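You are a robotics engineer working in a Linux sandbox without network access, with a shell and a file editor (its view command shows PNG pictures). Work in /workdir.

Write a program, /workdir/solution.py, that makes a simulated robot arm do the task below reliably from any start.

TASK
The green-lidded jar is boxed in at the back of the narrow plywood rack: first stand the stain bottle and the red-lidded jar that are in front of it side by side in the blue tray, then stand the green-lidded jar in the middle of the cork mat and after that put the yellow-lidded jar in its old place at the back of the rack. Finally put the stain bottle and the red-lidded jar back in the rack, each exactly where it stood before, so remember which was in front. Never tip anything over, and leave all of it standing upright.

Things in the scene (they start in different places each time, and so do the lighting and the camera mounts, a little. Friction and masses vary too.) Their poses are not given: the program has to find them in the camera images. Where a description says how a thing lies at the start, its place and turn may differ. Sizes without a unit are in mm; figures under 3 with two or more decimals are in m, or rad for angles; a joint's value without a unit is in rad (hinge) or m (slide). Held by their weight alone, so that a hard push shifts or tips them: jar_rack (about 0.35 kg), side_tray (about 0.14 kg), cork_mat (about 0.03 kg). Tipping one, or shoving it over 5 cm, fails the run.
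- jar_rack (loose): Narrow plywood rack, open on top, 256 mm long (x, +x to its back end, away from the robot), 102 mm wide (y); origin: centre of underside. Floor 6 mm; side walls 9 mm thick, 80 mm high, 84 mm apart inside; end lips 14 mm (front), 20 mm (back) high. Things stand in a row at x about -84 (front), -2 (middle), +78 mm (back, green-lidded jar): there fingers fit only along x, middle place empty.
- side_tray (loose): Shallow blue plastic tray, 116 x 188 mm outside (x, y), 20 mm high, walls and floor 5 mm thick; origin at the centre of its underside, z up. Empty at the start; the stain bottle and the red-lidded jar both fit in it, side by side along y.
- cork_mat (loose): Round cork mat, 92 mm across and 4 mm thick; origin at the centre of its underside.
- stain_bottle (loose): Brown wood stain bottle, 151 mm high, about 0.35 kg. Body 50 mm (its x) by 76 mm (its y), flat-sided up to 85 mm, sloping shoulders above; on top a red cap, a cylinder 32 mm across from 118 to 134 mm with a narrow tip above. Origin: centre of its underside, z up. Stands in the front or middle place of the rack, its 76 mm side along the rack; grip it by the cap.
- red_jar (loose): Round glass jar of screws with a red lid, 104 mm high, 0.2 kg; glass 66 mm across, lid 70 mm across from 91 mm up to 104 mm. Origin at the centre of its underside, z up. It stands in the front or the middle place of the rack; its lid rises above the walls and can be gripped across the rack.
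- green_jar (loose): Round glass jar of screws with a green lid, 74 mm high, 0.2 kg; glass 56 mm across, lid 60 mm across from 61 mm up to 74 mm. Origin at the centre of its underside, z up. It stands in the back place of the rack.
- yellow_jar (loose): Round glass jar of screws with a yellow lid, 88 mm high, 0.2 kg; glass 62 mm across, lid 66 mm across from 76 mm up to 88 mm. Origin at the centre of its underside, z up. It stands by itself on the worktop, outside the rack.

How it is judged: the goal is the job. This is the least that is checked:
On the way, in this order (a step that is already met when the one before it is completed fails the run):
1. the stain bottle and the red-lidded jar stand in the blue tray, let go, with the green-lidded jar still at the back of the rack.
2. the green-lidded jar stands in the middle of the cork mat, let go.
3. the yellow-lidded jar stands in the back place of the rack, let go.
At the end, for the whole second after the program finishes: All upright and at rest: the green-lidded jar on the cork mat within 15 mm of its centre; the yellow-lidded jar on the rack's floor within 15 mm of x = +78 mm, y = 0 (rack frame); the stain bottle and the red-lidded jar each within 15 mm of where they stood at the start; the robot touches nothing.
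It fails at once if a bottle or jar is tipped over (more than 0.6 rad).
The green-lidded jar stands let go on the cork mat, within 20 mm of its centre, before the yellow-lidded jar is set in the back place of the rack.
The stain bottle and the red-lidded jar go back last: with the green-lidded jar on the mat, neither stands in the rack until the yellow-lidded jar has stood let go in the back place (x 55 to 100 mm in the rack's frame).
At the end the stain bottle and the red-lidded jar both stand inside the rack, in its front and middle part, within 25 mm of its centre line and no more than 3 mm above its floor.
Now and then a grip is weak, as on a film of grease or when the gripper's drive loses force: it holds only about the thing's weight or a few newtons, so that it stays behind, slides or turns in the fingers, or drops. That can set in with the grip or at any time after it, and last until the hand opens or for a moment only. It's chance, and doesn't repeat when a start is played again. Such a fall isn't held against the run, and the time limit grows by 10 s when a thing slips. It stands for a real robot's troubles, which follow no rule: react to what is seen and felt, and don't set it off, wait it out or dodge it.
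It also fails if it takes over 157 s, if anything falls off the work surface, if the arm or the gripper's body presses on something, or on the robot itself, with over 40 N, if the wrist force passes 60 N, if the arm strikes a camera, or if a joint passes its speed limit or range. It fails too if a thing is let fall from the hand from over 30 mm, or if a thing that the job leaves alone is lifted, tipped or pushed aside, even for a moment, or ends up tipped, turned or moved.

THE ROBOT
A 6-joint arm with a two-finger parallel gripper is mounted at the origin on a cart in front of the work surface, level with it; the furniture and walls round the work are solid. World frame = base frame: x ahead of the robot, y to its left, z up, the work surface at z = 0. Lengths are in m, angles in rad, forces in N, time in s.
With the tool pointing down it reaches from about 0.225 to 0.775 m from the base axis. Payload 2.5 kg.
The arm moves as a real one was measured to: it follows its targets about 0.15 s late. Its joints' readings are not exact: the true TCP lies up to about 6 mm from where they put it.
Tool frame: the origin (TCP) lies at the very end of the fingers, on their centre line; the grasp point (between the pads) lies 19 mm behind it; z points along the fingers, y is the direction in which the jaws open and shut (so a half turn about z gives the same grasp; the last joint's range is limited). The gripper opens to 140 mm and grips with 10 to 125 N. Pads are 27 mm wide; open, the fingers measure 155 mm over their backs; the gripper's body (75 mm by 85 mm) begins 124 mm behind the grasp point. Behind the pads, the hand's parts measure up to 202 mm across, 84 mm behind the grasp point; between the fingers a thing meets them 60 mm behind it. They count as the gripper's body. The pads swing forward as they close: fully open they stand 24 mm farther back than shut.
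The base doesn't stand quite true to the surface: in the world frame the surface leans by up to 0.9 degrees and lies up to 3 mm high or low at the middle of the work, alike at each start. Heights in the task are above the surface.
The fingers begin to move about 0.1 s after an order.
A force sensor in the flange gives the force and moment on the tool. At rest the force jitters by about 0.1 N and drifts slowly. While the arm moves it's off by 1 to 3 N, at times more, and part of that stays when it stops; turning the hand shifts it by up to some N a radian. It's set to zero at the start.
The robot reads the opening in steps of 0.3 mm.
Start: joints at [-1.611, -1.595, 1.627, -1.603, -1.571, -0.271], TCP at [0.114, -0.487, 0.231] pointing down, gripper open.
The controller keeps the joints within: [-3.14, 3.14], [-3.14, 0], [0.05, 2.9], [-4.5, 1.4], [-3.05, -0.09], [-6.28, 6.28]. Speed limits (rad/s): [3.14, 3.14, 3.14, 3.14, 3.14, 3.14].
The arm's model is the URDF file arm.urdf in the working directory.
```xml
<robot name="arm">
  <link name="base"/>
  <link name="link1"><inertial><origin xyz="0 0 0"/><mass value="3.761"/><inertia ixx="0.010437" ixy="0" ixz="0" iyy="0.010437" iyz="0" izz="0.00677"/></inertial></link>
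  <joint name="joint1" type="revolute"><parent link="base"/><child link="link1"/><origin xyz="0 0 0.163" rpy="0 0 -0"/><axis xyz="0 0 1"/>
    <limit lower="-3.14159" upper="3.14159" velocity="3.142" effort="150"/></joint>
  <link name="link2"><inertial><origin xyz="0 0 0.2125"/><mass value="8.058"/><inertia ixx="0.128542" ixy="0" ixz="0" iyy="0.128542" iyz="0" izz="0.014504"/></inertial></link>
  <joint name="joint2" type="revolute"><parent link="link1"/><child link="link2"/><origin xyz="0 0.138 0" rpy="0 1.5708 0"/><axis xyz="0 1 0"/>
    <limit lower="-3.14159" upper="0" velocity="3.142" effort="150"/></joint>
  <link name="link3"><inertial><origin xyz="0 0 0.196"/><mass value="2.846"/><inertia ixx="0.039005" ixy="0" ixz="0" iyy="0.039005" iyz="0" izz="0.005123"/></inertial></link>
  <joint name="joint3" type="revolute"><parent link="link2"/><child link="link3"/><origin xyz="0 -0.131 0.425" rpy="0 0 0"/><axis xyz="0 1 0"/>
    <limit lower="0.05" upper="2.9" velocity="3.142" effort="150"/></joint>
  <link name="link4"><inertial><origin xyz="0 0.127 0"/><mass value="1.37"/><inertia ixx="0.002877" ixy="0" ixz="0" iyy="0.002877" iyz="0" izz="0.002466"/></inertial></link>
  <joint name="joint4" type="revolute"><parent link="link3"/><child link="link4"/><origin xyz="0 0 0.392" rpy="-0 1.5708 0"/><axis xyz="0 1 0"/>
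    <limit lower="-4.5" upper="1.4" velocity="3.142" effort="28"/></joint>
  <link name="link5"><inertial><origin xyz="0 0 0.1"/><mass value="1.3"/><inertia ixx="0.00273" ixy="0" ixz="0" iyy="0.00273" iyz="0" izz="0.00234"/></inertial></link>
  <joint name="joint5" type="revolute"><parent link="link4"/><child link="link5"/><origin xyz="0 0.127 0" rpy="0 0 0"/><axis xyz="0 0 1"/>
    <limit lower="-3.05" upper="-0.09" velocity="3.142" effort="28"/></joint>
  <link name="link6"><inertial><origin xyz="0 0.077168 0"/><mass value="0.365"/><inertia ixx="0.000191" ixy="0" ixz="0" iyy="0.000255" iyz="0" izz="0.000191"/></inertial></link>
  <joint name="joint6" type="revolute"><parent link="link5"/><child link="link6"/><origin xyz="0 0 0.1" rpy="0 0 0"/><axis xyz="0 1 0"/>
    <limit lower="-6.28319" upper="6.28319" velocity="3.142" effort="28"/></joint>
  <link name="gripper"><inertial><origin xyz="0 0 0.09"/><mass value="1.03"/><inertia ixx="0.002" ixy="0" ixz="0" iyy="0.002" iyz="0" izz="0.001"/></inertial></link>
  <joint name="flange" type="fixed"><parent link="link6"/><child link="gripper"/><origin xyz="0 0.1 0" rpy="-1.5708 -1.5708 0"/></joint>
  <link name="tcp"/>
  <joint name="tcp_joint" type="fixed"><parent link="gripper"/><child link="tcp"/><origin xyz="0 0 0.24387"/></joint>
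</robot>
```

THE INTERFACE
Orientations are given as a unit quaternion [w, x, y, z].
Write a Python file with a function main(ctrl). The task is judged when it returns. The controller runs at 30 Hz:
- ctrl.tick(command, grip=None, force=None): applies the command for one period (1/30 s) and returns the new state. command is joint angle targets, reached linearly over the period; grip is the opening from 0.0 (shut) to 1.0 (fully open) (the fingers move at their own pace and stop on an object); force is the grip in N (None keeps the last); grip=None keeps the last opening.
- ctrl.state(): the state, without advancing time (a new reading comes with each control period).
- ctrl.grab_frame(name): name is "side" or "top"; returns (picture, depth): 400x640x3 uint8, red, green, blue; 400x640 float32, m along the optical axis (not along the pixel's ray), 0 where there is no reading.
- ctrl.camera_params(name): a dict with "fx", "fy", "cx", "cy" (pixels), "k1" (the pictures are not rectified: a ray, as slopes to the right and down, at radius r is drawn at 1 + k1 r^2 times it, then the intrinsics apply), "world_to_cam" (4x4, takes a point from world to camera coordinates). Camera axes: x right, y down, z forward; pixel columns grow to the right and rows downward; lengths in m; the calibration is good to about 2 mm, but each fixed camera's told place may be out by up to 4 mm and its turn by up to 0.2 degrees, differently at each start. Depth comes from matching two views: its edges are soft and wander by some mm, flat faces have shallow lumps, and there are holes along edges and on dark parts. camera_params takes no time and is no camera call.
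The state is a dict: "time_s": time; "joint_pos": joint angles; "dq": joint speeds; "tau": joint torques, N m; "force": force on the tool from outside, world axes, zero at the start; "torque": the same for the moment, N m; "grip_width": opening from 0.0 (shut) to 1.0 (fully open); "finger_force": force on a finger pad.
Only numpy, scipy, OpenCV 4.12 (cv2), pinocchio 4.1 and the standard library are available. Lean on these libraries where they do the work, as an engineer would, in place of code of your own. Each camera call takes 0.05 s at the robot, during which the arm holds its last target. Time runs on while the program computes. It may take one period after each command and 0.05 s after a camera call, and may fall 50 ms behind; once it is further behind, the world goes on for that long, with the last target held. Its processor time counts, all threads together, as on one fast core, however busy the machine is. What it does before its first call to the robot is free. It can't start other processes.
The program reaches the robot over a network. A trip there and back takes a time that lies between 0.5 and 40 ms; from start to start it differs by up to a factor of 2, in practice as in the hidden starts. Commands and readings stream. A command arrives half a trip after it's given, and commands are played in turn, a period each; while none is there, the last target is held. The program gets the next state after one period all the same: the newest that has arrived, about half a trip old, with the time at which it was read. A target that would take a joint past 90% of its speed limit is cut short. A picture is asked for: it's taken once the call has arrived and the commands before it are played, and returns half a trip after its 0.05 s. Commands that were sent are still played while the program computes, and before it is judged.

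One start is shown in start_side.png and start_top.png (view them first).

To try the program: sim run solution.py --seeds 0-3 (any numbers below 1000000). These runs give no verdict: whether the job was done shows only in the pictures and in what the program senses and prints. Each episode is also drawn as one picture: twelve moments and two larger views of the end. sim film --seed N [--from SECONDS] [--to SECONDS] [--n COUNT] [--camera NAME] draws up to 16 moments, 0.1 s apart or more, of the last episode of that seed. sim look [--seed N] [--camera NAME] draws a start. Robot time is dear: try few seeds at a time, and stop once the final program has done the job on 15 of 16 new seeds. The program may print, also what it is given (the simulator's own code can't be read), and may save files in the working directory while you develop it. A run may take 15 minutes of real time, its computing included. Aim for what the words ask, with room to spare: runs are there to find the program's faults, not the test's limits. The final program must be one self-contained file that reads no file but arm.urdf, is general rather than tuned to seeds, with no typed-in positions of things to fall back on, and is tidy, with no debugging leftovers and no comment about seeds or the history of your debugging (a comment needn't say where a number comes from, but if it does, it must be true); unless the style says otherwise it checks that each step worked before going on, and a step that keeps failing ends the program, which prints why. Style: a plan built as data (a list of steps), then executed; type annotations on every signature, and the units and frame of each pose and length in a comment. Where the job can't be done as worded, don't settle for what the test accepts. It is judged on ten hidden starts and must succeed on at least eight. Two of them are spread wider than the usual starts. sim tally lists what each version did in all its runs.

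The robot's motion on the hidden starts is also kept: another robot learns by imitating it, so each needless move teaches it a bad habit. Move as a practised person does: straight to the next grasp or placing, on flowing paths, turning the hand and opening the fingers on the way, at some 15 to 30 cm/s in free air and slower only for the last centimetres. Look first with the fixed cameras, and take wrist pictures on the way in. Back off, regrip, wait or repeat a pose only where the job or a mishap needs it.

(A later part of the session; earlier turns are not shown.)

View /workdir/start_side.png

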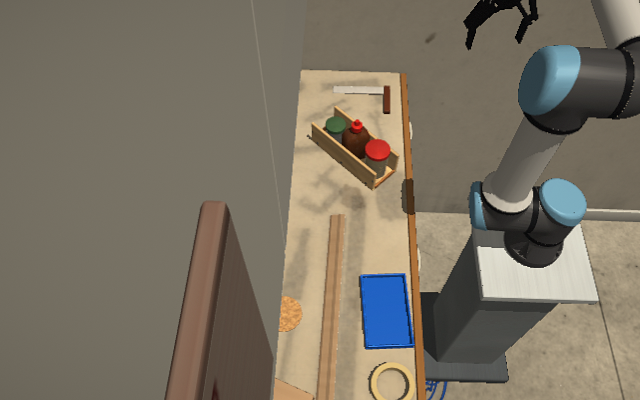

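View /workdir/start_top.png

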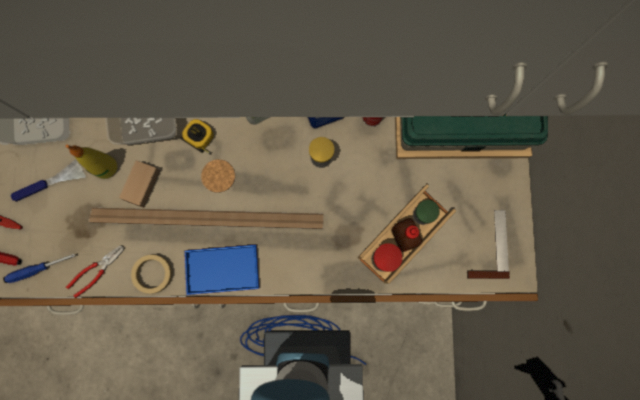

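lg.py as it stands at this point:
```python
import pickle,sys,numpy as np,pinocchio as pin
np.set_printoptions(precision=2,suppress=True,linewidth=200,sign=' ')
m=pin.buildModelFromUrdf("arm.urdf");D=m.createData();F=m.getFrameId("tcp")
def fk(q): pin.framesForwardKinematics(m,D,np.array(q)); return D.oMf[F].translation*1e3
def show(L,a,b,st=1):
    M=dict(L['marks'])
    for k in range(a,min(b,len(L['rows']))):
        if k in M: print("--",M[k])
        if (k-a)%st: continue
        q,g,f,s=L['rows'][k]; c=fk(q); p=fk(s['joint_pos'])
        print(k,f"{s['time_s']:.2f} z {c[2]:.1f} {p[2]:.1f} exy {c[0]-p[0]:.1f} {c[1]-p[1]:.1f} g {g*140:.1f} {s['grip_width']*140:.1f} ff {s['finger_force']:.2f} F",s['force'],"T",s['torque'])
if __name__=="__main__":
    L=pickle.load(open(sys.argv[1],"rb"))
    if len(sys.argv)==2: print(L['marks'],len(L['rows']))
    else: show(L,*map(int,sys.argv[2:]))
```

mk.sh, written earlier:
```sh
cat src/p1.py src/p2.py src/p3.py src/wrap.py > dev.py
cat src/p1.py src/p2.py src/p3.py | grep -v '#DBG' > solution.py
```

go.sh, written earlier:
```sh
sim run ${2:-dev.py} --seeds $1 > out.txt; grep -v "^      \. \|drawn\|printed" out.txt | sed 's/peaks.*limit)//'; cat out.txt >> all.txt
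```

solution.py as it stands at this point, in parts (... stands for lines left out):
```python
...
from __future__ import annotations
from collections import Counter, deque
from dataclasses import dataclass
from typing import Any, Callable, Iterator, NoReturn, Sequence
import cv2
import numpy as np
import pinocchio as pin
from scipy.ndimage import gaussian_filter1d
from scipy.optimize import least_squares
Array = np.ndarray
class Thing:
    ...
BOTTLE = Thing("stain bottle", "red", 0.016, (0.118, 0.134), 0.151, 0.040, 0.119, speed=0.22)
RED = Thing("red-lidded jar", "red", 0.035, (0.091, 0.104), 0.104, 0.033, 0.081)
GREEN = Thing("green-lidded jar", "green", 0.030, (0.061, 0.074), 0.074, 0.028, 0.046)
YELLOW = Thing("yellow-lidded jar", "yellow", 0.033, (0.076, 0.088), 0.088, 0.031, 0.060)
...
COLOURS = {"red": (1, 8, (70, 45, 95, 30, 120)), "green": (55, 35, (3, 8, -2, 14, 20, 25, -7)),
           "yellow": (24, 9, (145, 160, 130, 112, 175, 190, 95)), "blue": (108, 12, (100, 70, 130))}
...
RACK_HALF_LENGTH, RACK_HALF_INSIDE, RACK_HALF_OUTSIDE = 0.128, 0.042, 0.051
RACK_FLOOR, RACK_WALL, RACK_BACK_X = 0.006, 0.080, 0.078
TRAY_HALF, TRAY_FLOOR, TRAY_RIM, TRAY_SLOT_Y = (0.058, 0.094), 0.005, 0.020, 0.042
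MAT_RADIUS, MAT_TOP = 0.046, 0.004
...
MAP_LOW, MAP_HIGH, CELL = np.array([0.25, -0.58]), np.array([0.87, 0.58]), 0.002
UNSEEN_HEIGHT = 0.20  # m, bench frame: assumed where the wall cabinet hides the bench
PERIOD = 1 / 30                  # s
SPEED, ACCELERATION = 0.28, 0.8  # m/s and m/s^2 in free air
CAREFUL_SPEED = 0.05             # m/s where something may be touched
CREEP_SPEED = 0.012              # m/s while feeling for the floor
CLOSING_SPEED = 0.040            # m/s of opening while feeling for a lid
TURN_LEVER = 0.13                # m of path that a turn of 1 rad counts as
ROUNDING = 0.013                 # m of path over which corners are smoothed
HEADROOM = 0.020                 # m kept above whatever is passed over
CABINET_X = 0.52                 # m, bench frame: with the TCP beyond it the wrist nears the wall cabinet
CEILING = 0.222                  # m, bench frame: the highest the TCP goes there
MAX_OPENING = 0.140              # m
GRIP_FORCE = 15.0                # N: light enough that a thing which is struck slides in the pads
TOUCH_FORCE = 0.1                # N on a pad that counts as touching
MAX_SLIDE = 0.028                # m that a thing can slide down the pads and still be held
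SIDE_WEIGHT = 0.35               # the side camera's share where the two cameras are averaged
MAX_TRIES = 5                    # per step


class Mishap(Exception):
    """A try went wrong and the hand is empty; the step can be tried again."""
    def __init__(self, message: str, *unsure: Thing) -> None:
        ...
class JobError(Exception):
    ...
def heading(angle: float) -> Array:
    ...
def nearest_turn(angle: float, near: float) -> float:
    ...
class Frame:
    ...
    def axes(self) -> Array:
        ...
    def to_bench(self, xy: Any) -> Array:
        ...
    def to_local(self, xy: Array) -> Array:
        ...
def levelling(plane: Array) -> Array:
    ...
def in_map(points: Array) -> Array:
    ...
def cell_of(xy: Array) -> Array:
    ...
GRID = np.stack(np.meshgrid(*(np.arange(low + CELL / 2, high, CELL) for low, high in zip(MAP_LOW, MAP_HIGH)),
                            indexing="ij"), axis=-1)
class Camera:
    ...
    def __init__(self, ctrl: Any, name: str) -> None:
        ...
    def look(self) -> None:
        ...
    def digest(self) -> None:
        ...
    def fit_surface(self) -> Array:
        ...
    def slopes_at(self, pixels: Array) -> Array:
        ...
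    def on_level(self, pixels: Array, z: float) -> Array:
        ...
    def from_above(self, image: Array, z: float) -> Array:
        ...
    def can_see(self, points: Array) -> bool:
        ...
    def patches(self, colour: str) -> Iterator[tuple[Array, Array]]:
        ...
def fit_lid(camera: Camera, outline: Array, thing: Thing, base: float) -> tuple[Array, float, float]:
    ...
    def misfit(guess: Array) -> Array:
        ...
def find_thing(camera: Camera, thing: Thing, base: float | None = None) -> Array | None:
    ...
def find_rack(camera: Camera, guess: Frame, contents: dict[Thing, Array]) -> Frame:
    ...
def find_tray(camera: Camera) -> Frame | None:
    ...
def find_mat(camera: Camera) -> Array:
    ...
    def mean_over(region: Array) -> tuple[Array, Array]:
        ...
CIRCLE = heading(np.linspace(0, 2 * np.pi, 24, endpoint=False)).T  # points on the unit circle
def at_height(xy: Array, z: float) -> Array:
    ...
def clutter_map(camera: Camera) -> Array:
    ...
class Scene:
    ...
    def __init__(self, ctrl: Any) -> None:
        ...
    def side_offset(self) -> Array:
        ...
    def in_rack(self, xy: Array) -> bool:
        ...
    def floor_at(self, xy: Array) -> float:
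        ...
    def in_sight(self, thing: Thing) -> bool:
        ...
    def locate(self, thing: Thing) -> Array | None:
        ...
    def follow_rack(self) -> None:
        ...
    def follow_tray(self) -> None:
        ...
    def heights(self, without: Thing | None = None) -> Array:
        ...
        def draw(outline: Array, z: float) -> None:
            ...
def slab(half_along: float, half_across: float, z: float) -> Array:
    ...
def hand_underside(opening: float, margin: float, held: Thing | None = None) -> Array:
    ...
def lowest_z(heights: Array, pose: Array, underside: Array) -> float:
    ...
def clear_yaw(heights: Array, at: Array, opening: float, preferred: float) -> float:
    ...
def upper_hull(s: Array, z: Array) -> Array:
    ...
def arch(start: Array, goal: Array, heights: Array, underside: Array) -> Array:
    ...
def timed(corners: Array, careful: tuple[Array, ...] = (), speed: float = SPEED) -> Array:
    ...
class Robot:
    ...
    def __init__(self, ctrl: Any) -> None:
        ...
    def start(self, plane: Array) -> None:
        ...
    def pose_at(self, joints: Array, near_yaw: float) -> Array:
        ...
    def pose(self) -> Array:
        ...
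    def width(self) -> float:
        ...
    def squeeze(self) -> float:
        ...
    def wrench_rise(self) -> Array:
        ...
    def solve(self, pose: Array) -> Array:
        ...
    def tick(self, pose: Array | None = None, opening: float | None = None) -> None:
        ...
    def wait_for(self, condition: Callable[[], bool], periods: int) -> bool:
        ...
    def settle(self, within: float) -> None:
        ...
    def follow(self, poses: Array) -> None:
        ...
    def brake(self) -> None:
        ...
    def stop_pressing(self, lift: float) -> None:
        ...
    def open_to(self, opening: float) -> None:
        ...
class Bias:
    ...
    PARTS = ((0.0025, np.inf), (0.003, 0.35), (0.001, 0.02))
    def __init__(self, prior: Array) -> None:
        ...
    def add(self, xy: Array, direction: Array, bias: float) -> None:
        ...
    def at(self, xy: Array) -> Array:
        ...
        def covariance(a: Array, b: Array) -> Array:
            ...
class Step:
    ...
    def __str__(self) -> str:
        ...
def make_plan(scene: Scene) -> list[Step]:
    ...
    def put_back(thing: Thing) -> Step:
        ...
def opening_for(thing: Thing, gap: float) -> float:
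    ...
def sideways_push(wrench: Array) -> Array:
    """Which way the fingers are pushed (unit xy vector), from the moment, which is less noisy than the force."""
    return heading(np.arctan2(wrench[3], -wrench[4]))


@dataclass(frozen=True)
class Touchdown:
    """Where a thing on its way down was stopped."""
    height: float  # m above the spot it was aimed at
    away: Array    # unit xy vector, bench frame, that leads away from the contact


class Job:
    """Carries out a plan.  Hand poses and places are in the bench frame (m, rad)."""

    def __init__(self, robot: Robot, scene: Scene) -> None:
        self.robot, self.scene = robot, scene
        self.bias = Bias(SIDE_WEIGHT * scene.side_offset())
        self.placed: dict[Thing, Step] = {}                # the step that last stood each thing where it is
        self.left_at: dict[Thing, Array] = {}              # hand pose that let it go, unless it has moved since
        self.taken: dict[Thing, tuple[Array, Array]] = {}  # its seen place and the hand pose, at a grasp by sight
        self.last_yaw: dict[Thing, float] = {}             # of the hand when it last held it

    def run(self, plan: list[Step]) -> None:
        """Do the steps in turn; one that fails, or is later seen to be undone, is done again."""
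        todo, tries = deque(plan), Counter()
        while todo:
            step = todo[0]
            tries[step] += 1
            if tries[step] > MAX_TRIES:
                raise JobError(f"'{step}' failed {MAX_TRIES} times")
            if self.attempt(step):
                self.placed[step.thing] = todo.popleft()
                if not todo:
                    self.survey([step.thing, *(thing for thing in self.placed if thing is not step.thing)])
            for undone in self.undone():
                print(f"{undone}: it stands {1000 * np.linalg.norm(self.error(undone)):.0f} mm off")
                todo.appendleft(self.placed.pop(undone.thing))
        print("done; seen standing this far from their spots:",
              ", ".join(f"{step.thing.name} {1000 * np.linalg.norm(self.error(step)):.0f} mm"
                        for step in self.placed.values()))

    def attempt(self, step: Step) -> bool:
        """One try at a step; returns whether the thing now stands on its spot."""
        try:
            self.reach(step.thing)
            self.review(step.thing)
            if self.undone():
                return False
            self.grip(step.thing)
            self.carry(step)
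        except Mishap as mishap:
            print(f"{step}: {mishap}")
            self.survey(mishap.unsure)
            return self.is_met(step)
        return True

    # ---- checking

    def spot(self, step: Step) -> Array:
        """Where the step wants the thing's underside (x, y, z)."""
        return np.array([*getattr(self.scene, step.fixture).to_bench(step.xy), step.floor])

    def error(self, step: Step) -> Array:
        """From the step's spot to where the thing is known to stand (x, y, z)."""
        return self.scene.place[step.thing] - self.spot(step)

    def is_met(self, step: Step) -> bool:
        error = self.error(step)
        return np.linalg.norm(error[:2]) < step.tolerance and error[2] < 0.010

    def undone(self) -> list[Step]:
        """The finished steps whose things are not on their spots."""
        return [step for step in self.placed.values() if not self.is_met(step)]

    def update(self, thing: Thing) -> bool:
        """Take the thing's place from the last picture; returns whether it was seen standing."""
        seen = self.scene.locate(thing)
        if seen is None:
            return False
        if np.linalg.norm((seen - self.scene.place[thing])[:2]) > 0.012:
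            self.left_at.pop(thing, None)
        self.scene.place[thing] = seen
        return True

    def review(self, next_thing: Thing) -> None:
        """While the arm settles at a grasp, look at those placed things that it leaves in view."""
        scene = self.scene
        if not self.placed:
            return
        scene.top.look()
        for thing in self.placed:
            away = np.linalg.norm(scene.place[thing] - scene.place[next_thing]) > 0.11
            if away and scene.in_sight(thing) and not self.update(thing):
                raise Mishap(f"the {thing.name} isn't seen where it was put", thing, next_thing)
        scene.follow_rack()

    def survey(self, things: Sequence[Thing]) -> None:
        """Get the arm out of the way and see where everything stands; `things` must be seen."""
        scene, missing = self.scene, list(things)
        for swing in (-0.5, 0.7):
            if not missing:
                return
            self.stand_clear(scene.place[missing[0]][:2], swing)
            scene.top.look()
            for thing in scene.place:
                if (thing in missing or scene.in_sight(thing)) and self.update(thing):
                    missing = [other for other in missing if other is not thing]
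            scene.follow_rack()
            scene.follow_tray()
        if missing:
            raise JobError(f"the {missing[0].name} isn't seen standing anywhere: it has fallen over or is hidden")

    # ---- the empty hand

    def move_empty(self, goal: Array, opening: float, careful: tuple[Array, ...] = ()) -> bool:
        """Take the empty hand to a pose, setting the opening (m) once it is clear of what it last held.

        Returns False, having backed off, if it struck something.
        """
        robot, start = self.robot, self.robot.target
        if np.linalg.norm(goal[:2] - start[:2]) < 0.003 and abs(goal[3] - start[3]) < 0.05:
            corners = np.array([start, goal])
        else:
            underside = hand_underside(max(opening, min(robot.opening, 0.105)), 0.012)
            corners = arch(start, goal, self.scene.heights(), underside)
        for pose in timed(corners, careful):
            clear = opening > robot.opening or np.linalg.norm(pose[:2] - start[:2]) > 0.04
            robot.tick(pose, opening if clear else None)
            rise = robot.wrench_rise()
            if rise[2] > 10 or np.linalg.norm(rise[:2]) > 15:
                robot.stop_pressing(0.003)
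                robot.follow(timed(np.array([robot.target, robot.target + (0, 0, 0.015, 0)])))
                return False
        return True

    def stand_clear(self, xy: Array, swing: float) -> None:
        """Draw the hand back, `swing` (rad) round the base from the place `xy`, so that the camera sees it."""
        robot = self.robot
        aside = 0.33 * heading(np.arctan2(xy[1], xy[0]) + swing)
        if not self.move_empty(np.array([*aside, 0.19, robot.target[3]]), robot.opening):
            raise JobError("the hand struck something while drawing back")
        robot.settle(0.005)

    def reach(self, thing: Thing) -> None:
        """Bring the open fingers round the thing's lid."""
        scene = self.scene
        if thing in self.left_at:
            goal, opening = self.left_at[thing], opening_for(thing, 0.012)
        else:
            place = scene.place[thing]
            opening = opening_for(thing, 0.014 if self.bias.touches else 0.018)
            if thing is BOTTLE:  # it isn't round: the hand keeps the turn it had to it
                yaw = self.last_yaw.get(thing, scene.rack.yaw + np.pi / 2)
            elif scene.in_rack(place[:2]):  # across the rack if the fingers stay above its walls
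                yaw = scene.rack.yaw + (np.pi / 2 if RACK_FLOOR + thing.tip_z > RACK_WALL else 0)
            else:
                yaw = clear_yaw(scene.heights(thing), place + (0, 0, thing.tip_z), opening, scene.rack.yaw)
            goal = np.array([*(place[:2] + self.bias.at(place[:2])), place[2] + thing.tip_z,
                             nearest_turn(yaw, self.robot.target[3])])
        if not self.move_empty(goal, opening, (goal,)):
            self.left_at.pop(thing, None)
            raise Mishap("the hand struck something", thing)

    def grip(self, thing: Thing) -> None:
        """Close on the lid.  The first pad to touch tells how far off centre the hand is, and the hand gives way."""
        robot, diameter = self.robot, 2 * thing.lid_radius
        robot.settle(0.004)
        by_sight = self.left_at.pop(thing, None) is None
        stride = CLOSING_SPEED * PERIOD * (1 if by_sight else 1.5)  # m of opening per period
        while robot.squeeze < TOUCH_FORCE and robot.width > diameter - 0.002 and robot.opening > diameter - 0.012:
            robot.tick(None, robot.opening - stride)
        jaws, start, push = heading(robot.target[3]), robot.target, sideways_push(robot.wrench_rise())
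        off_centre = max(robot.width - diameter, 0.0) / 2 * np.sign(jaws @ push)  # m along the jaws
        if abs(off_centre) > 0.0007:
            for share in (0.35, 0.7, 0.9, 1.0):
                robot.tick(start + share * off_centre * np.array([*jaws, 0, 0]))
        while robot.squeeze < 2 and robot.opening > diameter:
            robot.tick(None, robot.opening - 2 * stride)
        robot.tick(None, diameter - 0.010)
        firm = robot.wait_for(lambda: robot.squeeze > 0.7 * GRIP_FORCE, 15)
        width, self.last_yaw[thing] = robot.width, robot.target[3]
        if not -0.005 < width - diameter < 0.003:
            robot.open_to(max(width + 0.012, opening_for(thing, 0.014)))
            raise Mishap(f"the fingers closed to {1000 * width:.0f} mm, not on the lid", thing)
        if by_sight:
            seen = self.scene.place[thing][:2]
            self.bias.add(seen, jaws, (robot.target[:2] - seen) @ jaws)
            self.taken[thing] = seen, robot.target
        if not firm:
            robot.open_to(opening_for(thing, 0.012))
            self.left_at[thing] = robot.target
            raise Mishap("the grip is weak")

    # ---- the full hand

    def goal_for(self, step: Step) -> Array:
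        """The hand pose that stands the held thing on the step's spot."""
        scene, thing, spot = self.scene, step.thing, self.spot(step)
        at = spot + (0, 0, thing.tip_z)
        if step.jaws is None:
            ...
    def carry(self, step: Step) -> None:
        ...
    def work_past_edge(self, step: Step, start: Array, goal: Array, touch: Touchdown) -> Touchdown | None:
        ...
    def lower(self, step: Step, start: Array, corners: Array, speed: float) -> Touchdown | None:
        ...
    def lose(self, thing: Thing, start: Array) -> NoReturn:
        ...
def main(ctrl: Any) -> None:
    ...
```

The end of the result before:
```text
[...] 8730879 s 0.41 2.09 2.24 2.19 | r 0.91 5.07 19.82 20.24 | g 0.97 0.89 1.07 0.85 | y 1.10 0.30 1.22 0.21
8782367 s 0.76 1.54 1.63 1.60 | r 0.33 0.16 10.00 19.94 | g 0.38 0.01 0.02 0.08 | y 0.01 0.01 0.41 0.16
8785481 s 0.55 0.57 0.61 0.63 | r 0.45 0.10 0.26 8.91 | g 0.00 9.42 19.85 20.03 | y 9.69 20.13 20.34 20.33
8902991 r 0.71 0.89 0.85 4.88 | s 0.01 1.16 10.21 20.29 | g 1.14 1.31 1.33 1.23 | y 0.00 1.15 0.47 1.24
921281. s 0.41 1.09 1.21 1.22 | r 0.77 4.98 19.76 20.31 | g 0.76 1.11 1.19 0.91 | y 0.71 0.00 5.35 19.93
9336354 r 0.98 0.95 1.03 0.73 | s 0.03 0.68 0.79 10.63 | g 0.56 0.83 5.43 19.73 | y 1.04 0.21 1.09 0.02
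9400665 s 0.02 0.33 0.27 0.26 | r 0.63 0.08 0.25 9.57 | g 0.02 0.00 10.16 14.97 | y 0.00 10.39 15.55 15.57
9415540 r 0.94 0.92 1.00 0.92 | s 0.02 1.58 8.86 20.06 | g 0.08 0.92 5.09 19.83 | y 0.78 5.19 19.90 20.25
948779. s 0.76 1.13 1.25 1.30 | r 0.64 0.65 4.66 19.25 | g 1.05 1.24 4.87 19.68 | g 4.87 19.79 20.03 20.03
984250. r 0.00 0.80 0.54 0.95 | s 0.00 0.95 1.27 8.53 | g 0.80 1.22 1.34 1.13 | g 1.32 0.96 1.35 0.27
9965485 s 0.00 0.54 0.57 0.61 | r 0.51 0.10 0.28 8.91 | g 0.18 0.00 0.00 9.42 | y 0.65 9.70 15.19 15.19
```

```bash
cd /workdir; python3 - <<'E'
from lg import *
import glob
def ax(q): pin.framesForwardKinematics(m,D,np.array(q)); return D.oMf[F].rotation[:,1].copy()
DD=dict(r=70,s=32,g=60,y=66); pre=[]
for f in sorted(glob.glob("logs/*")):
    L=pickle.load(open(f,"rb")); R=L['rows']; n=0
    for a,mk in L['marks']:
        if not mk.startswith("grip"): continue
        n+=1; d=DD[mk[5]]; c=ax(R[a][0]); tg=fk(R[a][0]); rows=[]
        for i in range(a,a+45):
            if np.abs(R[i][0]-R[a][0]).max()>1e-9 and len(rows) and i>rows[-1][0]+1: break
            s=R[i][3]; rows.append((i,s['grip_width']*140-d,s['finger_force'],(fk(s['joint_pos'])-tg)@c*1e3))
            if s['finger_force']>.1 and len(rows)>1 and rows[-2][2]>.1 or np.abs(R[i][0]-R[a][0]).max()>1e-9 or s['finger_force']>3: break
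        r=np.array(rows); first=next((k for k in range(len(r)) if r[k,2]>0),len(r)-1)
        pre.append((np.abs(r[3:max(first-1,4),3]).max(),np.abs(r[:3,3]).max(),f,mk))
        if f[5:12] in("1540320","5328123","5273632","1556317","330104.","8782367") and n<=4:
            print(f[5:12],mk[5]," ".join(f"{w:.1f}/{ff:.2f}/{e:.0f}" for _,w,ff,e in rows[-9:]))
pre.sort(reverse=True); print(len(pre)); [print(p) for p in pre[:14]]; print(np.percentile([p[0] for p in pre],[50,90]))
E
```

```text
1540320 r 9.5/0.00/1 8.1/0.00/1 6.7/0.00/1 5.6/0.00/-55 4.2/0.00/-79 2.8/0.00/-86 1.4/0.00/-86 0.0/0.00/-92 -0.8/13.04/-26
1540320 s 16.3/0.00/-2 14.9/0.00/-2 13.5/0.00/-2 12.1/0.00/-2 10.7/0.00/-2 9.6/0.00/-2 8.2/0.00/-2 6.8/0.47/-51 5.4/0.54/-127
1540320 g 9.5/0.00/2 8.1/0.00/-2 6.7/0.00/-2 5.6/0.00/-2 4.2/0.00/-2 2.8/0.00/-2 1.4/0.00/-2 0.3/0.00/13 -0.9/13.71/-74
1540320 y 18.8/0.00/4 17.4/0.00/5 16.0/0.00/2 14.9/0.00/-1 13.5/0.00/2 12.1/0.00/2 10.7/0.00/-1 9.6/0.14/5 8.2/0.00/28
1556317 r 9.8/0.00/4 8.4/0.00/-1 7.0/0.00/5 5.9/0.00/-3 4.5/0.00/-1 3.1/0.00/-1 1.7/0.00/-2 0.6/0.25/5 -0.5/10.08/-86
1556317 s 9.8/0.00/-0 8.5/0.00/-0 7.1/0.00/-0 5.7/0.00/-0 4.5/0.00/-0 3.2/0.00/-0 1.8/0.00/-0 0.4/0.00/-0 -0.8/3.41/-29
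1556317 g 9.8/0.13/-69 8.4/0.03/-163 7.2/0.05/-181 5.8/0.04/-192 4.4/0.04/-188 3.1/0.04/-189 1.9/0.04/-189 0.5/0.03/-193 -0.6/10.72/-169
1556317 y 9.9/0.00/-2 8.5/0.00/-2 7.1/0.00/-4 5.7/0.00/-2 4.6/0.00/-2 3.2/0.00/-2 1.8/0.00/7 0.4/0.00/-2 -0.7/10.73/-39
330104. r 20.4/0.00/1 19.0/0.00/1 17.9/0.00/1 16.5/0.00/1 15.1/0.00/1 13.7/0.00/1 12.6/0.00/1 11.2/0.21/-89 9.8/0.18/-122
330104. s 19.1/0.00/0 17.7/0.00/-0 16.5/0.00/0 15.2/0.00/-0 13.8/0.00/-0 12.4/0.00/-0 11.2/0.00/-0 9.8/0.20/-0 8.5/0.90/-98
330104. g 9.8/0.00/1 8.4/0.00/3 7.2/0.00/1 5.8/0.00/3 4.4/0.00/0 3.1/0.00/1 1.7/0.00/1 0.5/0.00/1 -0.6/9.94/7
330104. y 13.8/0.00/-1 12.4/0.00/-6 11.0/0.00/1 9.9/0.00/-2 8.5/0.00/-1 7.1/0.00/-1 5.7/0.00/62 4.6/0.41/42 3.2/0.02/67
5273632 r 9.8/0.00/0 8.4/0.00/0 7.0/0.00/1 5.9/0.00/1 4.5/0.00/2 3.1/0.00/2 1.7/0.00/-4 0.6/0.10/50 -0.5/9.80/25
5273632 s 11.2/0.00/-3 9.8/0.00/-3 8.5/0.00/4 7.1/0.00/4 5.7/0.00/4 4.5/0.00/-3 3.2/0.00/4 1.8/0.20/4 0.4/0.85/93
5273632 g 9.8/0.00/1 8.4/0.00/1 7.2/0.00/-62 5.8/0.04/-98 4.4/0.01/-112 3.1/0.03/-114 1.9/0.02/-119 0.5/0.03/-114 -0.6/10.45/-85
5273632 y 9.9/0.00/-0 8.5/0.00/-0 7.1/0.00/-0 5.7/0.00/-4 4.6/0.00/-0 3.2/0.00/-4 1.8/0.17/-25 0.4/0.01/-71 -0.7/10.39/-37
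5328123 r 20.4/0.00/-1 19.0/0.00/-0 17.9/0.00/-0 16.5/0.00/-0 15.1/0.00/-2 13.7/0.00/2 12.6/0.00/1 11.2/0.65/-19 9.8/0.13/-115
5328123 s 8.5/0.00/1 7.1/0.00/-1 5.7/0.00/1 4.5/0.00/-1 3.2/0.00/-1 1.8/0.00/1 0.4/0.06/1 -0.8/2.78/-60 -1.9/13.75/-149
5328123 g 9.8/0.00/-1 8.4/0.00/-5 7.2/0.01/25 5.8/0.01/42 4.4/0.02/45 3.1/0.01/45 1.9/0.02/45 0.5/0.01/39 -0.6/10.31/-18
5328123 y 9.9/0.00/-5 8.5/0.01/26 7.1/0.13/40 5.7/0.03/51 4.6/0.16/46 3.2/0.03/51 1.8/0.17/46 0.4/0.03/54 -0.7/10.59/-23
8782367 s 20.5/0.00/3 19.1/0.00/-3 17.7/0.00/3 16.5/0.00/3 15.2/0.00/3 13.8/0.00/3 12.4/0.00/3 11.2/0.76/-20 9.8/1.54/-232
8782367 r 11.2/0.00/-1 9.8/0.00/-1 8.4/0.00/-1 7.0/0.00/-1 5.9/0.00/-1 4.5/0.00/-1 3.1/0.00/-1 1.7/0.33/-40 0.6/0.16/-87
8782367 g 15.1/0.00/5 13.9/0.00/3 12.5/0.00/-2 11.1/0.00/-2 9.8/0.00/-2 8.4/0.00/1 7.2/0.00/-3 5.8/0.38/0 4.4/0.01/-128
8782367 y 20.5/0.00/-0 19.1/0.00/-1 17.7/0.00/0 16.6/0.00/-1 15.2/0.00/-3 13.8/0.01/-1 12.4/0.01/83 11.3/0.41/68 9.9/0.16/88
180
(np.float64(86.0603820934481), np.float64(68.94971425242284), 'logs/1540320.pkl', 'grip red-lidded jar')
(np.float64(74.2658610229116), np.float64(177.83994474695044), 'logs/9336354.pkl', 'grip red-lidded jar')
(np.float64(73.14923054839267), np.float64(66.77324989905361), 'logs/5297400.pkl', 'grip yellow-lidded jar')
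(np.float64(64.66685929532802), np.float64(157.08567389528991), 'logs/8785481.pkl', 'grip green-lidded jar')
(np.float64(64.55365485868626), np.float64(136.8510538586752), 'logs/1540320.pkl', 'grip green-lidded jar')
(np.float64(63.980370359305944), np.float64(138.23101293988742), 'logs/7899955.pkl', 'grip green-lidded jar')
(np.float64(61.87209326149852), np.float64(145.14686837322841), 'logs/9336354.pkl', 'grip green-lidded jar')
(np.float64(59.725938025785084), np.float64(142.5836662782037), 'logs/5692207.pkl', 'grip red-lidded jar')
(np.float64(59.56566503020732), np.float64(138.14169168109498), 'logs/5271981.pkl', 'grip yellow-lidded jar')
(np.float64(58.033305630857086), np.float64(148.59109889308576), 'logs/9415540.pkl', 'grip green-lidded jar')
(np.float64(58.02593339158565), np.float64(144.7398848261751), 'logs/8782367.pkl', 'grip green-lidded jar')
(np.float64(57.88578773979083), np.float64(145.5344646422668), 'logs/984250.pkl', 'grip green-lidded jar')
(np.float64(57.72614569331684), np.float64(113.73325084228485), 'logs/948779.pkl', 'grip green-lidded jar')
(np.float64(55.54169559733205), np.float64(117.66379991198416), 'logs/984250.pkl', 'grip green-lidded jar')
[ 36.53  52.  ]
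```

```bash
cd /workdir; python3 - <<'E'
from lg import *
import glob
def ax(q): pin.framesForwardKinematics(m,D,np.array(q)); return D.oMf[F].rotation[:,1].copy()
DD=dict(r=70,s=32,g=60,y=66); N=0; mx=0
for f in sorted(glob.glob("logs/*")):
    L=pickle.load(open(f,"rb")); R=L['rows']
    for a,mk in L['marks']:
        if not mk.startswith("grip"): continue
        N+=1; d=DD[mk[5]]; c=ax(R[a][0]); tg=fk(R[a][0]); rows=[]
        for i in range(a,a+45):
            s=R[i][3]; rows.append((s['grip_width']*140-d,s['finger_force'],(fk(s['joint_pos'])-tg)@c*1e3))
            if np.abs(R[i][0]-R[a][0]).max()>1e-9 or s['finger_force']>3: break
        r=np.array(rows); e=np.abs(r[:,2]); kf=next((k for k in range(len(r)) if r[k,1]>.1),len(r)-1)
        ke=next((k for k in range(4,len(r)) if e[k]-e[max(k-3,0):k].max()>18),99)
        k0=min(ke,kf); mx=max(mx,max([e[k]-e[k-3:k].max() for k in range(4,k0)] or [0]))
        if ke<kf: print(f[5:12],mk[5],"early by",kf-ke," ".join(f"{w:.1f}/{ff:.2f}/{x:.0f}" for w,ff,x in r[ke-2:ke+4]))
print(N,mx)
E
```

```text
1540320 r early by 5 8.1/0.00/1 6.7/0.00/1 5.6/0.00/-55 4.2/0.00/-79 2.8/0.00/-86 1.4/0.00/-86
1600882 y early by 1 8.5/0.00/-1 7.1/0.00/-1 5.7/0.00/62 4.6/0.38/40 3.2/0.03/70
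330104. y early by 1 8.5/0.00/-1 7.1/0.00/-1 5.7/0.00/62 4.6/0.41/42 3.2/0.02/67
5273632 r early by 1 3.1/0.00/2 1.7/0.00/-4 0.6/0.10/50 -0.5/9.80/25
5273632 g early by 6 9.8/0.00/1 8.4/0.00/1 7.2/0.00/-62 5.8/0.04/-98 4.4/0.01/-112 3.1/0.03/-114
5297400 y early by 5 8.2/0.00/-1 6.8/0.00/-0 5.4/0.00/43 4.0/0.00/61 2.9/0.00/61 1.5/0.00/73
5328123 g early by 6 9.8/0.00/-1 8.4/0.00/-5 7.2/0.01/25 5.8/0.01/42 4.4/0.02/45 3.1/0.01/45
5328123 y early by 1 11.0/0.00/-6 9.9/0.00/-5 8.5/0.01/26 7.1/0.13/40 5.7/0.03/51 4.6/0.16/46
6323660 y early by 1 5.7/0.00/3 4.6/0.00/3 3.2/0.02/30 1.8/0.10/39 0.4/0.05/51 -0.7/9.74/-20
6323660 y early by 1 3.2/0.00/-1 1.8/0.00/-1 0.4/0.00/29 -0.7/9.78/-40
7632568 y early by 1 7.1/0.00/1 5.7/0.00/1 4.6/0.01/27 3.2/0.10/34 1.8/0.02/48 0.4/0.12/50
7899955 g early by 2 4.4/0.00/4 3.1/0.00/0 1.9/0.02/-54 0.5/0.00/-106 -0.6/10.16/-108
7899955 y early by 1 3.2/0.00/-2 1.8/0.00/12 0.4/0.00/51 -0.7/10.40/49
8782367 y early by 1 15.2/0.00/-3 13.8/0.01/-1 12.4/0.01/83 11.3/0.41/68 9.9/0.16/88
8785481 g early by 2 4.4/0.00/3 3.1/0.00/3 1.9/0.00/-90 0.5/0.00/-108 -0.6/9.42/-119
8785481 y early by 1 3.2/0.00/-3 1.8/0.00/-3 0.4/0.00/53 -0.7/9.69/-46
9400665 g early by 2 4.4/0.00/4 3.1/0.00/4 1.9/0.02/-54 0.5/0.00/-111 -0.6/10.16/-110
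9400665 y early by 1 3.2/0.00/-2 1.8/0.00/17 0.4/0.00/47 -0.7/10.39/52
180 15.337173836006272
```

```bash
cd /workdir; python3 - <<'E'
s=open('src/p3.py').read()
a=s.index("        while robot.squeeze < TOUCH_FORCE and"); b=s.index("        if abs(off_centre) > 0.0007")
s=s[:a]+'''        jaws, start = heading(robot.target[3]), robot.target
        side = self.close_until_touch(diameter, stride)
        off_centre = side * max(robot.width - diameter, 0.0) / 2  # m along the jaws
'''+s[b:]
s=s.replace('''    # ---- the full hand
''','''    def close_until_touch(self, diameter: float, stride: float) -> float:
        """Close by `stride` (m) a period until a pad meets a lid `diameter` (m) across.

        Returns +1 or -1 for the end of the jaws' line at which it did, or 0.  A thing that slides easily
        may leave no force on the pad between two strides, but it still bends the arm a little.
        """
        robot, jaws = self.robot, heading(self.robot.target[3])
        bends: list[float] = []  # m along the jaws
        while robot.width > diameter - 0.002 and robot.opening > diameter - 0.012:
            robot.tick(None, robot.opening - stride)
            if robot.squeeze > TOUCH_FORCE:
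                return np.sign(sideways_push(robot.wrench_rise()) @ jaws)
            bend = (robot.pose - robot.target)[:2] @ jaws
            if len(bends) > 3 and abs(bend) > max(bends[-3:]) + TOUCH_BEND:
                return np.sign(bend)
            bends.append(abs(bend))
        return 0.0

    # ---- the full hand
''')
open('src/p3.py','w').write(s)
s=open('src/p1.py').read()
s=s.replace("MAX_SLIDE =","TOUCH_BEND = 2e-5                # m by which the resting arm is bent aside that counts as touching\nMAX_SLIDE =",1)
open('src/p1.py','w').write(s)
E
sh mk.sh; awk 'length>120' solution.py; sed -n '/    def grip/,/the full hand/p' solution.py; sim run dev.py --seeds 208 | grep -v "\. seen"
```

```text
    def grip(self, thing: Thing) -> None:
        """Close on the lid.  The first pad to touch tells how far off centre the hand is, and the hand gives way."""
        robot, diameter = self.robot, 2 * thing.lid_radius
        robot.settle(0.004)
        by_sight = self.left_at.pop(thing, None) is None
        stride = CLOSING_SPEED * PERIOD * (1 if by_sight else 1.5)  # m of opening per period
        jaws, start = heading(robot.target[3]), robot.target
        side = self.close_until_touch(diameter, stride)
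        off_centre = side * max(robot.width - diameter, 0.0) / 2  # m along the jaws
        if abs(off_centre) > 0.0007:
            for share in (0.35, 0.7, 0.9, 1.0):
                robot.tick(start + share * off_centre * np.array([*jaws, 0, 0]))
        while robot.squeeze < 2 and robot.opening > diameter:
            robot.tick(None, robot.opening - 2 * stride)
        robot.tick(None, diameter - 0.010)
        firm = robot.wait_for(lambda: robot.squeeze > 0.7 * GRIP_FORCE, 15)
        width, self.last_yaw[thing] = robot.width, robot.target[3]
        if not -0.005 < width - diameter < 0.003:
            robot.open_to(max(width + 0.012, opening_for(thing, 0.014)))
            raise Mishap(f"the fingers closed to {1000 * width:.0f} mm, not on the lid", thing)
        if by_sight:
            seen = self.scene.place[thing][:2]
            self.bias.add(seen, jaws, (robot.target[:2] - seen) @ jaws)
            self.taken[thing] = seen, robot.target
        if not firm:
            robot.open_to(opening_for(thing, 0.012))
            self.left_at[thing] = robot.target
            raise Mishap("the grip is weak")

    def close_until_touch(self, diameter: float, stride: float) -> float:
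        """Close by `stride` (m) a period until a pad meets a lid `diameter` (m) across.

        Returns +1 or -1 for the end of the jaws' line at which it did, or 0.  A thing that slides easily
        may leave no force on the pad between two strides, but it still bends the arm a little.
        """
        robot, jaws = self.robot, heading(self.robot.target[3])
        bends: list[float] = []  # m along the jaws
        while robot.width > diameter - 0.002 and robot.opening > diameter - 0.012:
            robot.tick(None, robot.opening - stride)
            if robot.squeeze > TOUCH_FORCE:
                return np.sign(sideways_push(robot.wrench_rise()) @ jaws)
            bend = (robot.pose - robot.target)[:2] @ jaws
            if len(bends) > 3 and abs(bend) > max(bends[-3:]) + TOUCH_BEND:
                return np.sign(bend)
            bends.append(abs(bend))
        return 0.0

    # ---- the full hand
seed 208: ran (47.65 s, 0.24 s of it while the program computed)
  peaks (forces smoothed over 0.04 s; joint_speed as a share of its limit): {'wrist_N': 21.21, 'joint_speed': 0.36}
  printed:
      . front red-lidded jar rack [ 518.7 -329.2] -49 Y [615.7  41. ] mat [675. 155.]
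      . touch red-lidded jar True -2.8 bias [ 2.8 -2.5] prior [ 2.8 -2.5] yaw -139 w 69.2 ff 15.5
      . set red-lidded jar -0.1 t 7.2
      . touch stain bottle True -0.7 bias [ 4.8 -0.9] prior [ 2.8 -2.5] yaw -139 w 30.1 ff 14.5
      . set stain bottle -0.4 t 14.8
      . touch green-lidded jar True -0.0 bias [ 5.1 -0.6] prior [ 2.8 -2.5] yaw -229 w 59.1 ff 15.0
      . set green-lidded jar -0.6 t 22.7
      . touch yellow-lidded jar True 4.8 bias [ 4.4 -1.1] prior [ 2.8 -2.5] yaw -229 w 65.3 ff 12.1
      . set yellow-lidded jar 1.0 t 29.2
      . touch stain bottle False -0.0 bias [2.  1.6] prior [ 2.8 -2.5] yaw -174 w 30.1 ff 15.2
      . set stain bottle 0.5 t 36.7
      . touch red-lidded jar False 0.0 bias [1.7 1.6] prior [ 2.8 -2.5] yaw -174 w 69.2 ff 15.0
      . set red-lidded jar 0.6 t 44.0
    done; seen standing this far from their spots: green-lidded jar 7 mm, yellow-lidded jar 2 mm, stain bottle 1 mm, red-lidded jar 0 mm
    log logs/2778713.pkl
seed 208 drawn, picture: /workdir/pics/film_72_208.png
1 run
```

```bash
cd /workdir; sh go.sh 300-307 solution.py; sh go.sh 308-315 solution.py; sim tally | tail -1; ls -t pics | head -3
```

```text
seed 300: ran (49.28 s, 0.53 s of it while the program computed)
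  : {'wrist_N': 17.08, 'joint_speed': 0.35}
    done; seen standing this far from their spots: green-lidded jar 3 mm, yellow-lidded jar 0 mm, stain bottle 1 mm, red-lidded jar 0 mm
seed 301: ran (46.98 s, 0.48 s of it while the program computed)
  : {'wrist_N': 17.29, 'joint_speed': 0.45}
    the rack has moved by 4 mm
    done; seen standing this far from their spots: green-lidded jar 4 mm, yellow-lidded jar 2 mm, red-lidded jar 1 mm, stain bottle 3 mm
seed 302: ran (43.11 s, 0.86 s of it while the program computed)
  : {'wrist_N': 17.69, 'joint_speed': 0.47}
    done; seen standing this far from their spots: green-lidded jar 3 mm, yellow-lidded jar 1 mm, stain bottle 2 mm, red-lidded jar 0 mm
seed 303: ran (46.74 s, 0.56 s of it while the program computed)
  : {'wrist_N': 14.16, 'joint_speed': 0.33}
    done; seen standing this far from their spots: green-lidded jar 4 mm, yellow-lidded jar 1 mm, stain bottle 0 mm, red-lidded jar 1 mm
seed 304: ran (45.55 s, 0.4 s of it while the program computed)
  : {'wrist_N': 17.72, 'joint_speed': 0.45}
    done; seen standing this far from their spots: green-lidded jar 1 mm, yellow-lidded jar 1 mm, red-lidded jar 1 mm, stain bottle 1 mm
seed 305: ran (47.22 s, 0.53 s of it while the program computed)
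  : {'wrist_N': 14.86, 'joint_speed': 0.42}
    done; seen standing this far from their spots: green-lidded jar 3 mm, yellow-lidded jar 3 mm, stain bottle 1 mm, red-lidded jar 1 mm
seed 306: ran (43.88 s, 0.38 s of it while the program computed)
  : {'wrist_N': 17.88, 'joint_speed': 0.46}
    done; seen standing this far from their spots: green-lidded jar 3 mm, yellow-lidded jar 1 mm, stain bottle 1 mm, red-lidded jar 0 mm
seed 307: ran (47.25 s, 0.63 s of it while the program computed)
  : {'wrist_N': 16.57, 'joint_speed': 0.41}
    done; seen standing this far from their spots: green-lidded jar 1 mm, yellow-lidded jar 1 mm, stain bottle 1 mm, red-lidded jar 1 mm
8 run
seed 308: ran (49.29 s, 0.52 s of it while the program computed)
  : {'wrist_N': 17.09, 'joint_speed': 0.32}
    done; seen standing this far from their spots: green-lidded jar 6 mm, yellow-lidded jar 4 mm, red-lidded jar 1 mm, stain bottle 1 mm
seed 309: ran (46.68 s, 0.51 s of it while the program computed)
  : {'wrist_N': 17.05, 'joint_speed': 0.39}
    done; seen standing this far from their spots: green-lidded jar 6 mm, yellow-lidded jar 1 mm, red-lidded jar 1 mm, stain bottle 1 mm
seed 310: ran (43.78 s, 0.39 s of it while the program computed)
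  : {'wrist_N': 19.82, 'joint_speed': 0.46}
    done; seen standing this far from their spots: green-lidded jar 2 mm, yellow-lidded jar 1 mm, stain bottle 1 mm, red-lidded jar 1 mm
seed 311: ran (50.82 s, 0.43 s of it while the program computed)
  : {'wrist_N': 18.3, 'joint_speed': 0.38}
    done; seen standing this far from their spots: green-lidded jar 1 mm, yellow-lidded jar 1 mm, stain bottle 1 mm, red-lidded jar 1 mm
seed 312: ran (44.71 s, 0.27 s of it while the program computed)
  : {'wrist_N': 17.39, 'joint_speed': 0.36}
    done; seen standing this far from their spots: green-lidded jar 5 mm, yellow-lidded jar 3 mm, stain bottle 1 mm, red-lidded jar 1 mm
seed 313: ran (42.49 s, 0.42 s of it while the program computed)
  : {'wrist_N': 15.14, 'joint_speed': 0.43}
    done; seen standing this far from their spots: green-lidded jar 4 mm, yellow-lidded jar 2 mm, red-lidded jar 0 mm, stain bottle 1 mm
seed 314: ran (44.83 s, 0.31 s of it while the program computed)
  : {'wrist_N': 20.71, 'joint_speed': 0.45}
    done; seen standing this far from their spots: green-lidded jar 4 mm, yellow-lidded jar 1 mm, stain bottle 1 mm, red-lidded jar 1 mm
seed 315: ran (43.36 s, 0.62 s of it while the program computed)
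  : {'wrist_N': 20.75, 'joint_speed': 0.45}
    done; seen standing this far from their spots: green-lidded jar 3 mm, yellow-lidded jar 1 mm, stain bottle 1 mm, red-lidded jar 0 mm
8 run
version 20, solution.py as it stands: 16 runs, on seeds 300-315; peak wrist force 21 N, highest fall 0 mm, largest shift of a thing to be left alone 2 mm
film_88_315.png
film_88_314.png
film_88_313.png
```

View /workdir/pics/film_88_315.png

```bash
cd /workdir; grep -n "LOG\|INJ\|DBG\|seed\|open(" solution.py; wc -l solution.py; mkdir -p dev_files; mv *.sh *.txt an.py cap.py dev.py inj*.py lg.py rp.py t?.py u.py v.py src data logs dev_files/; rm -rf __pycache__; ls
```

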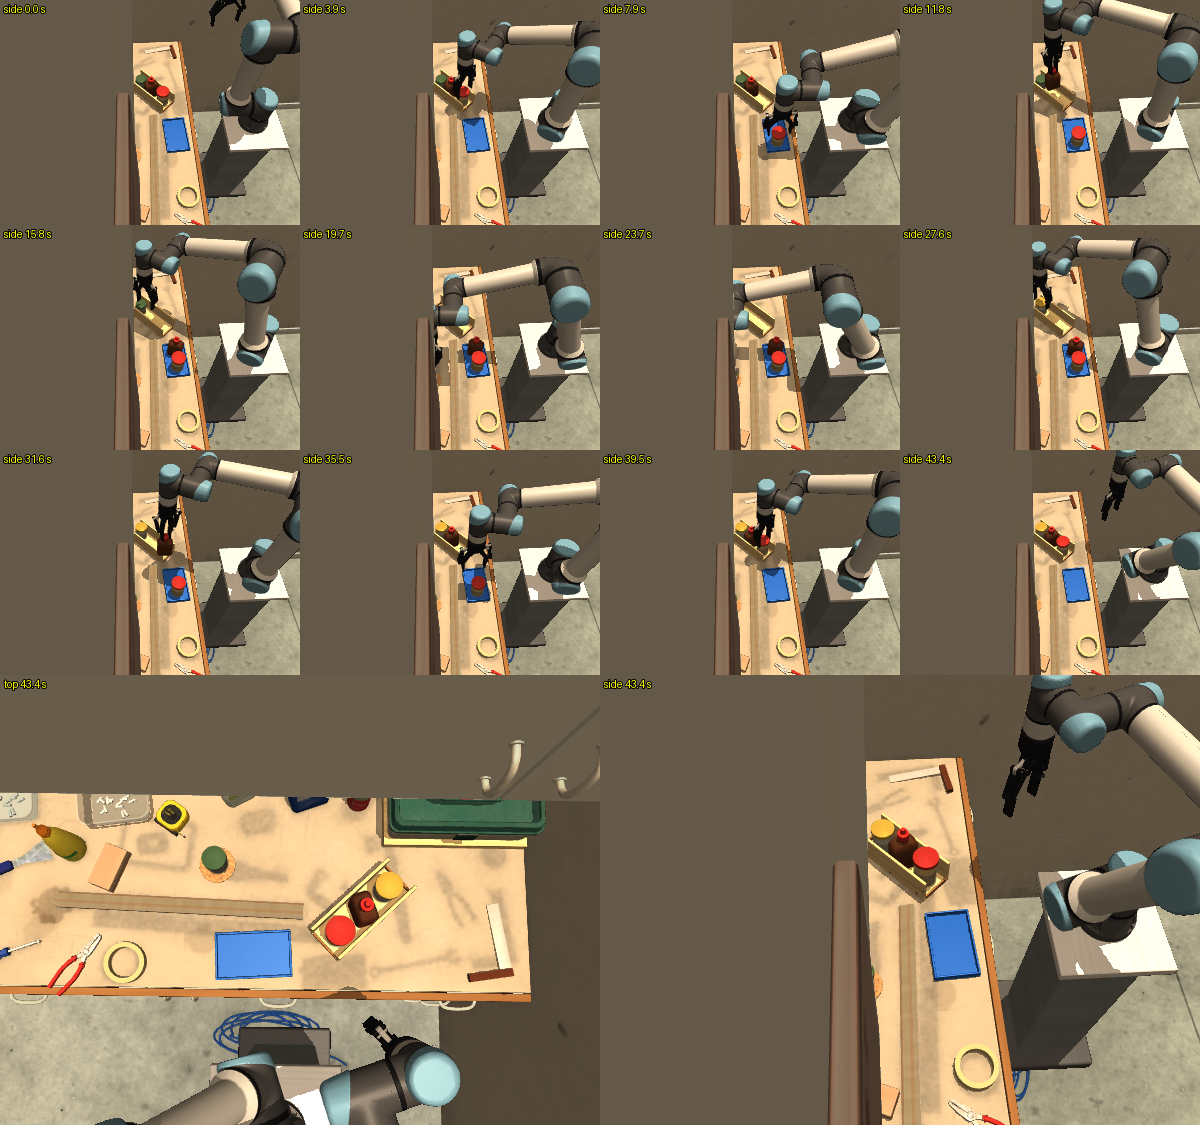

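```text
1018 solution.py
arm.urdf
dev_files
pics
solution.py
start_side.png
start_top.png
```

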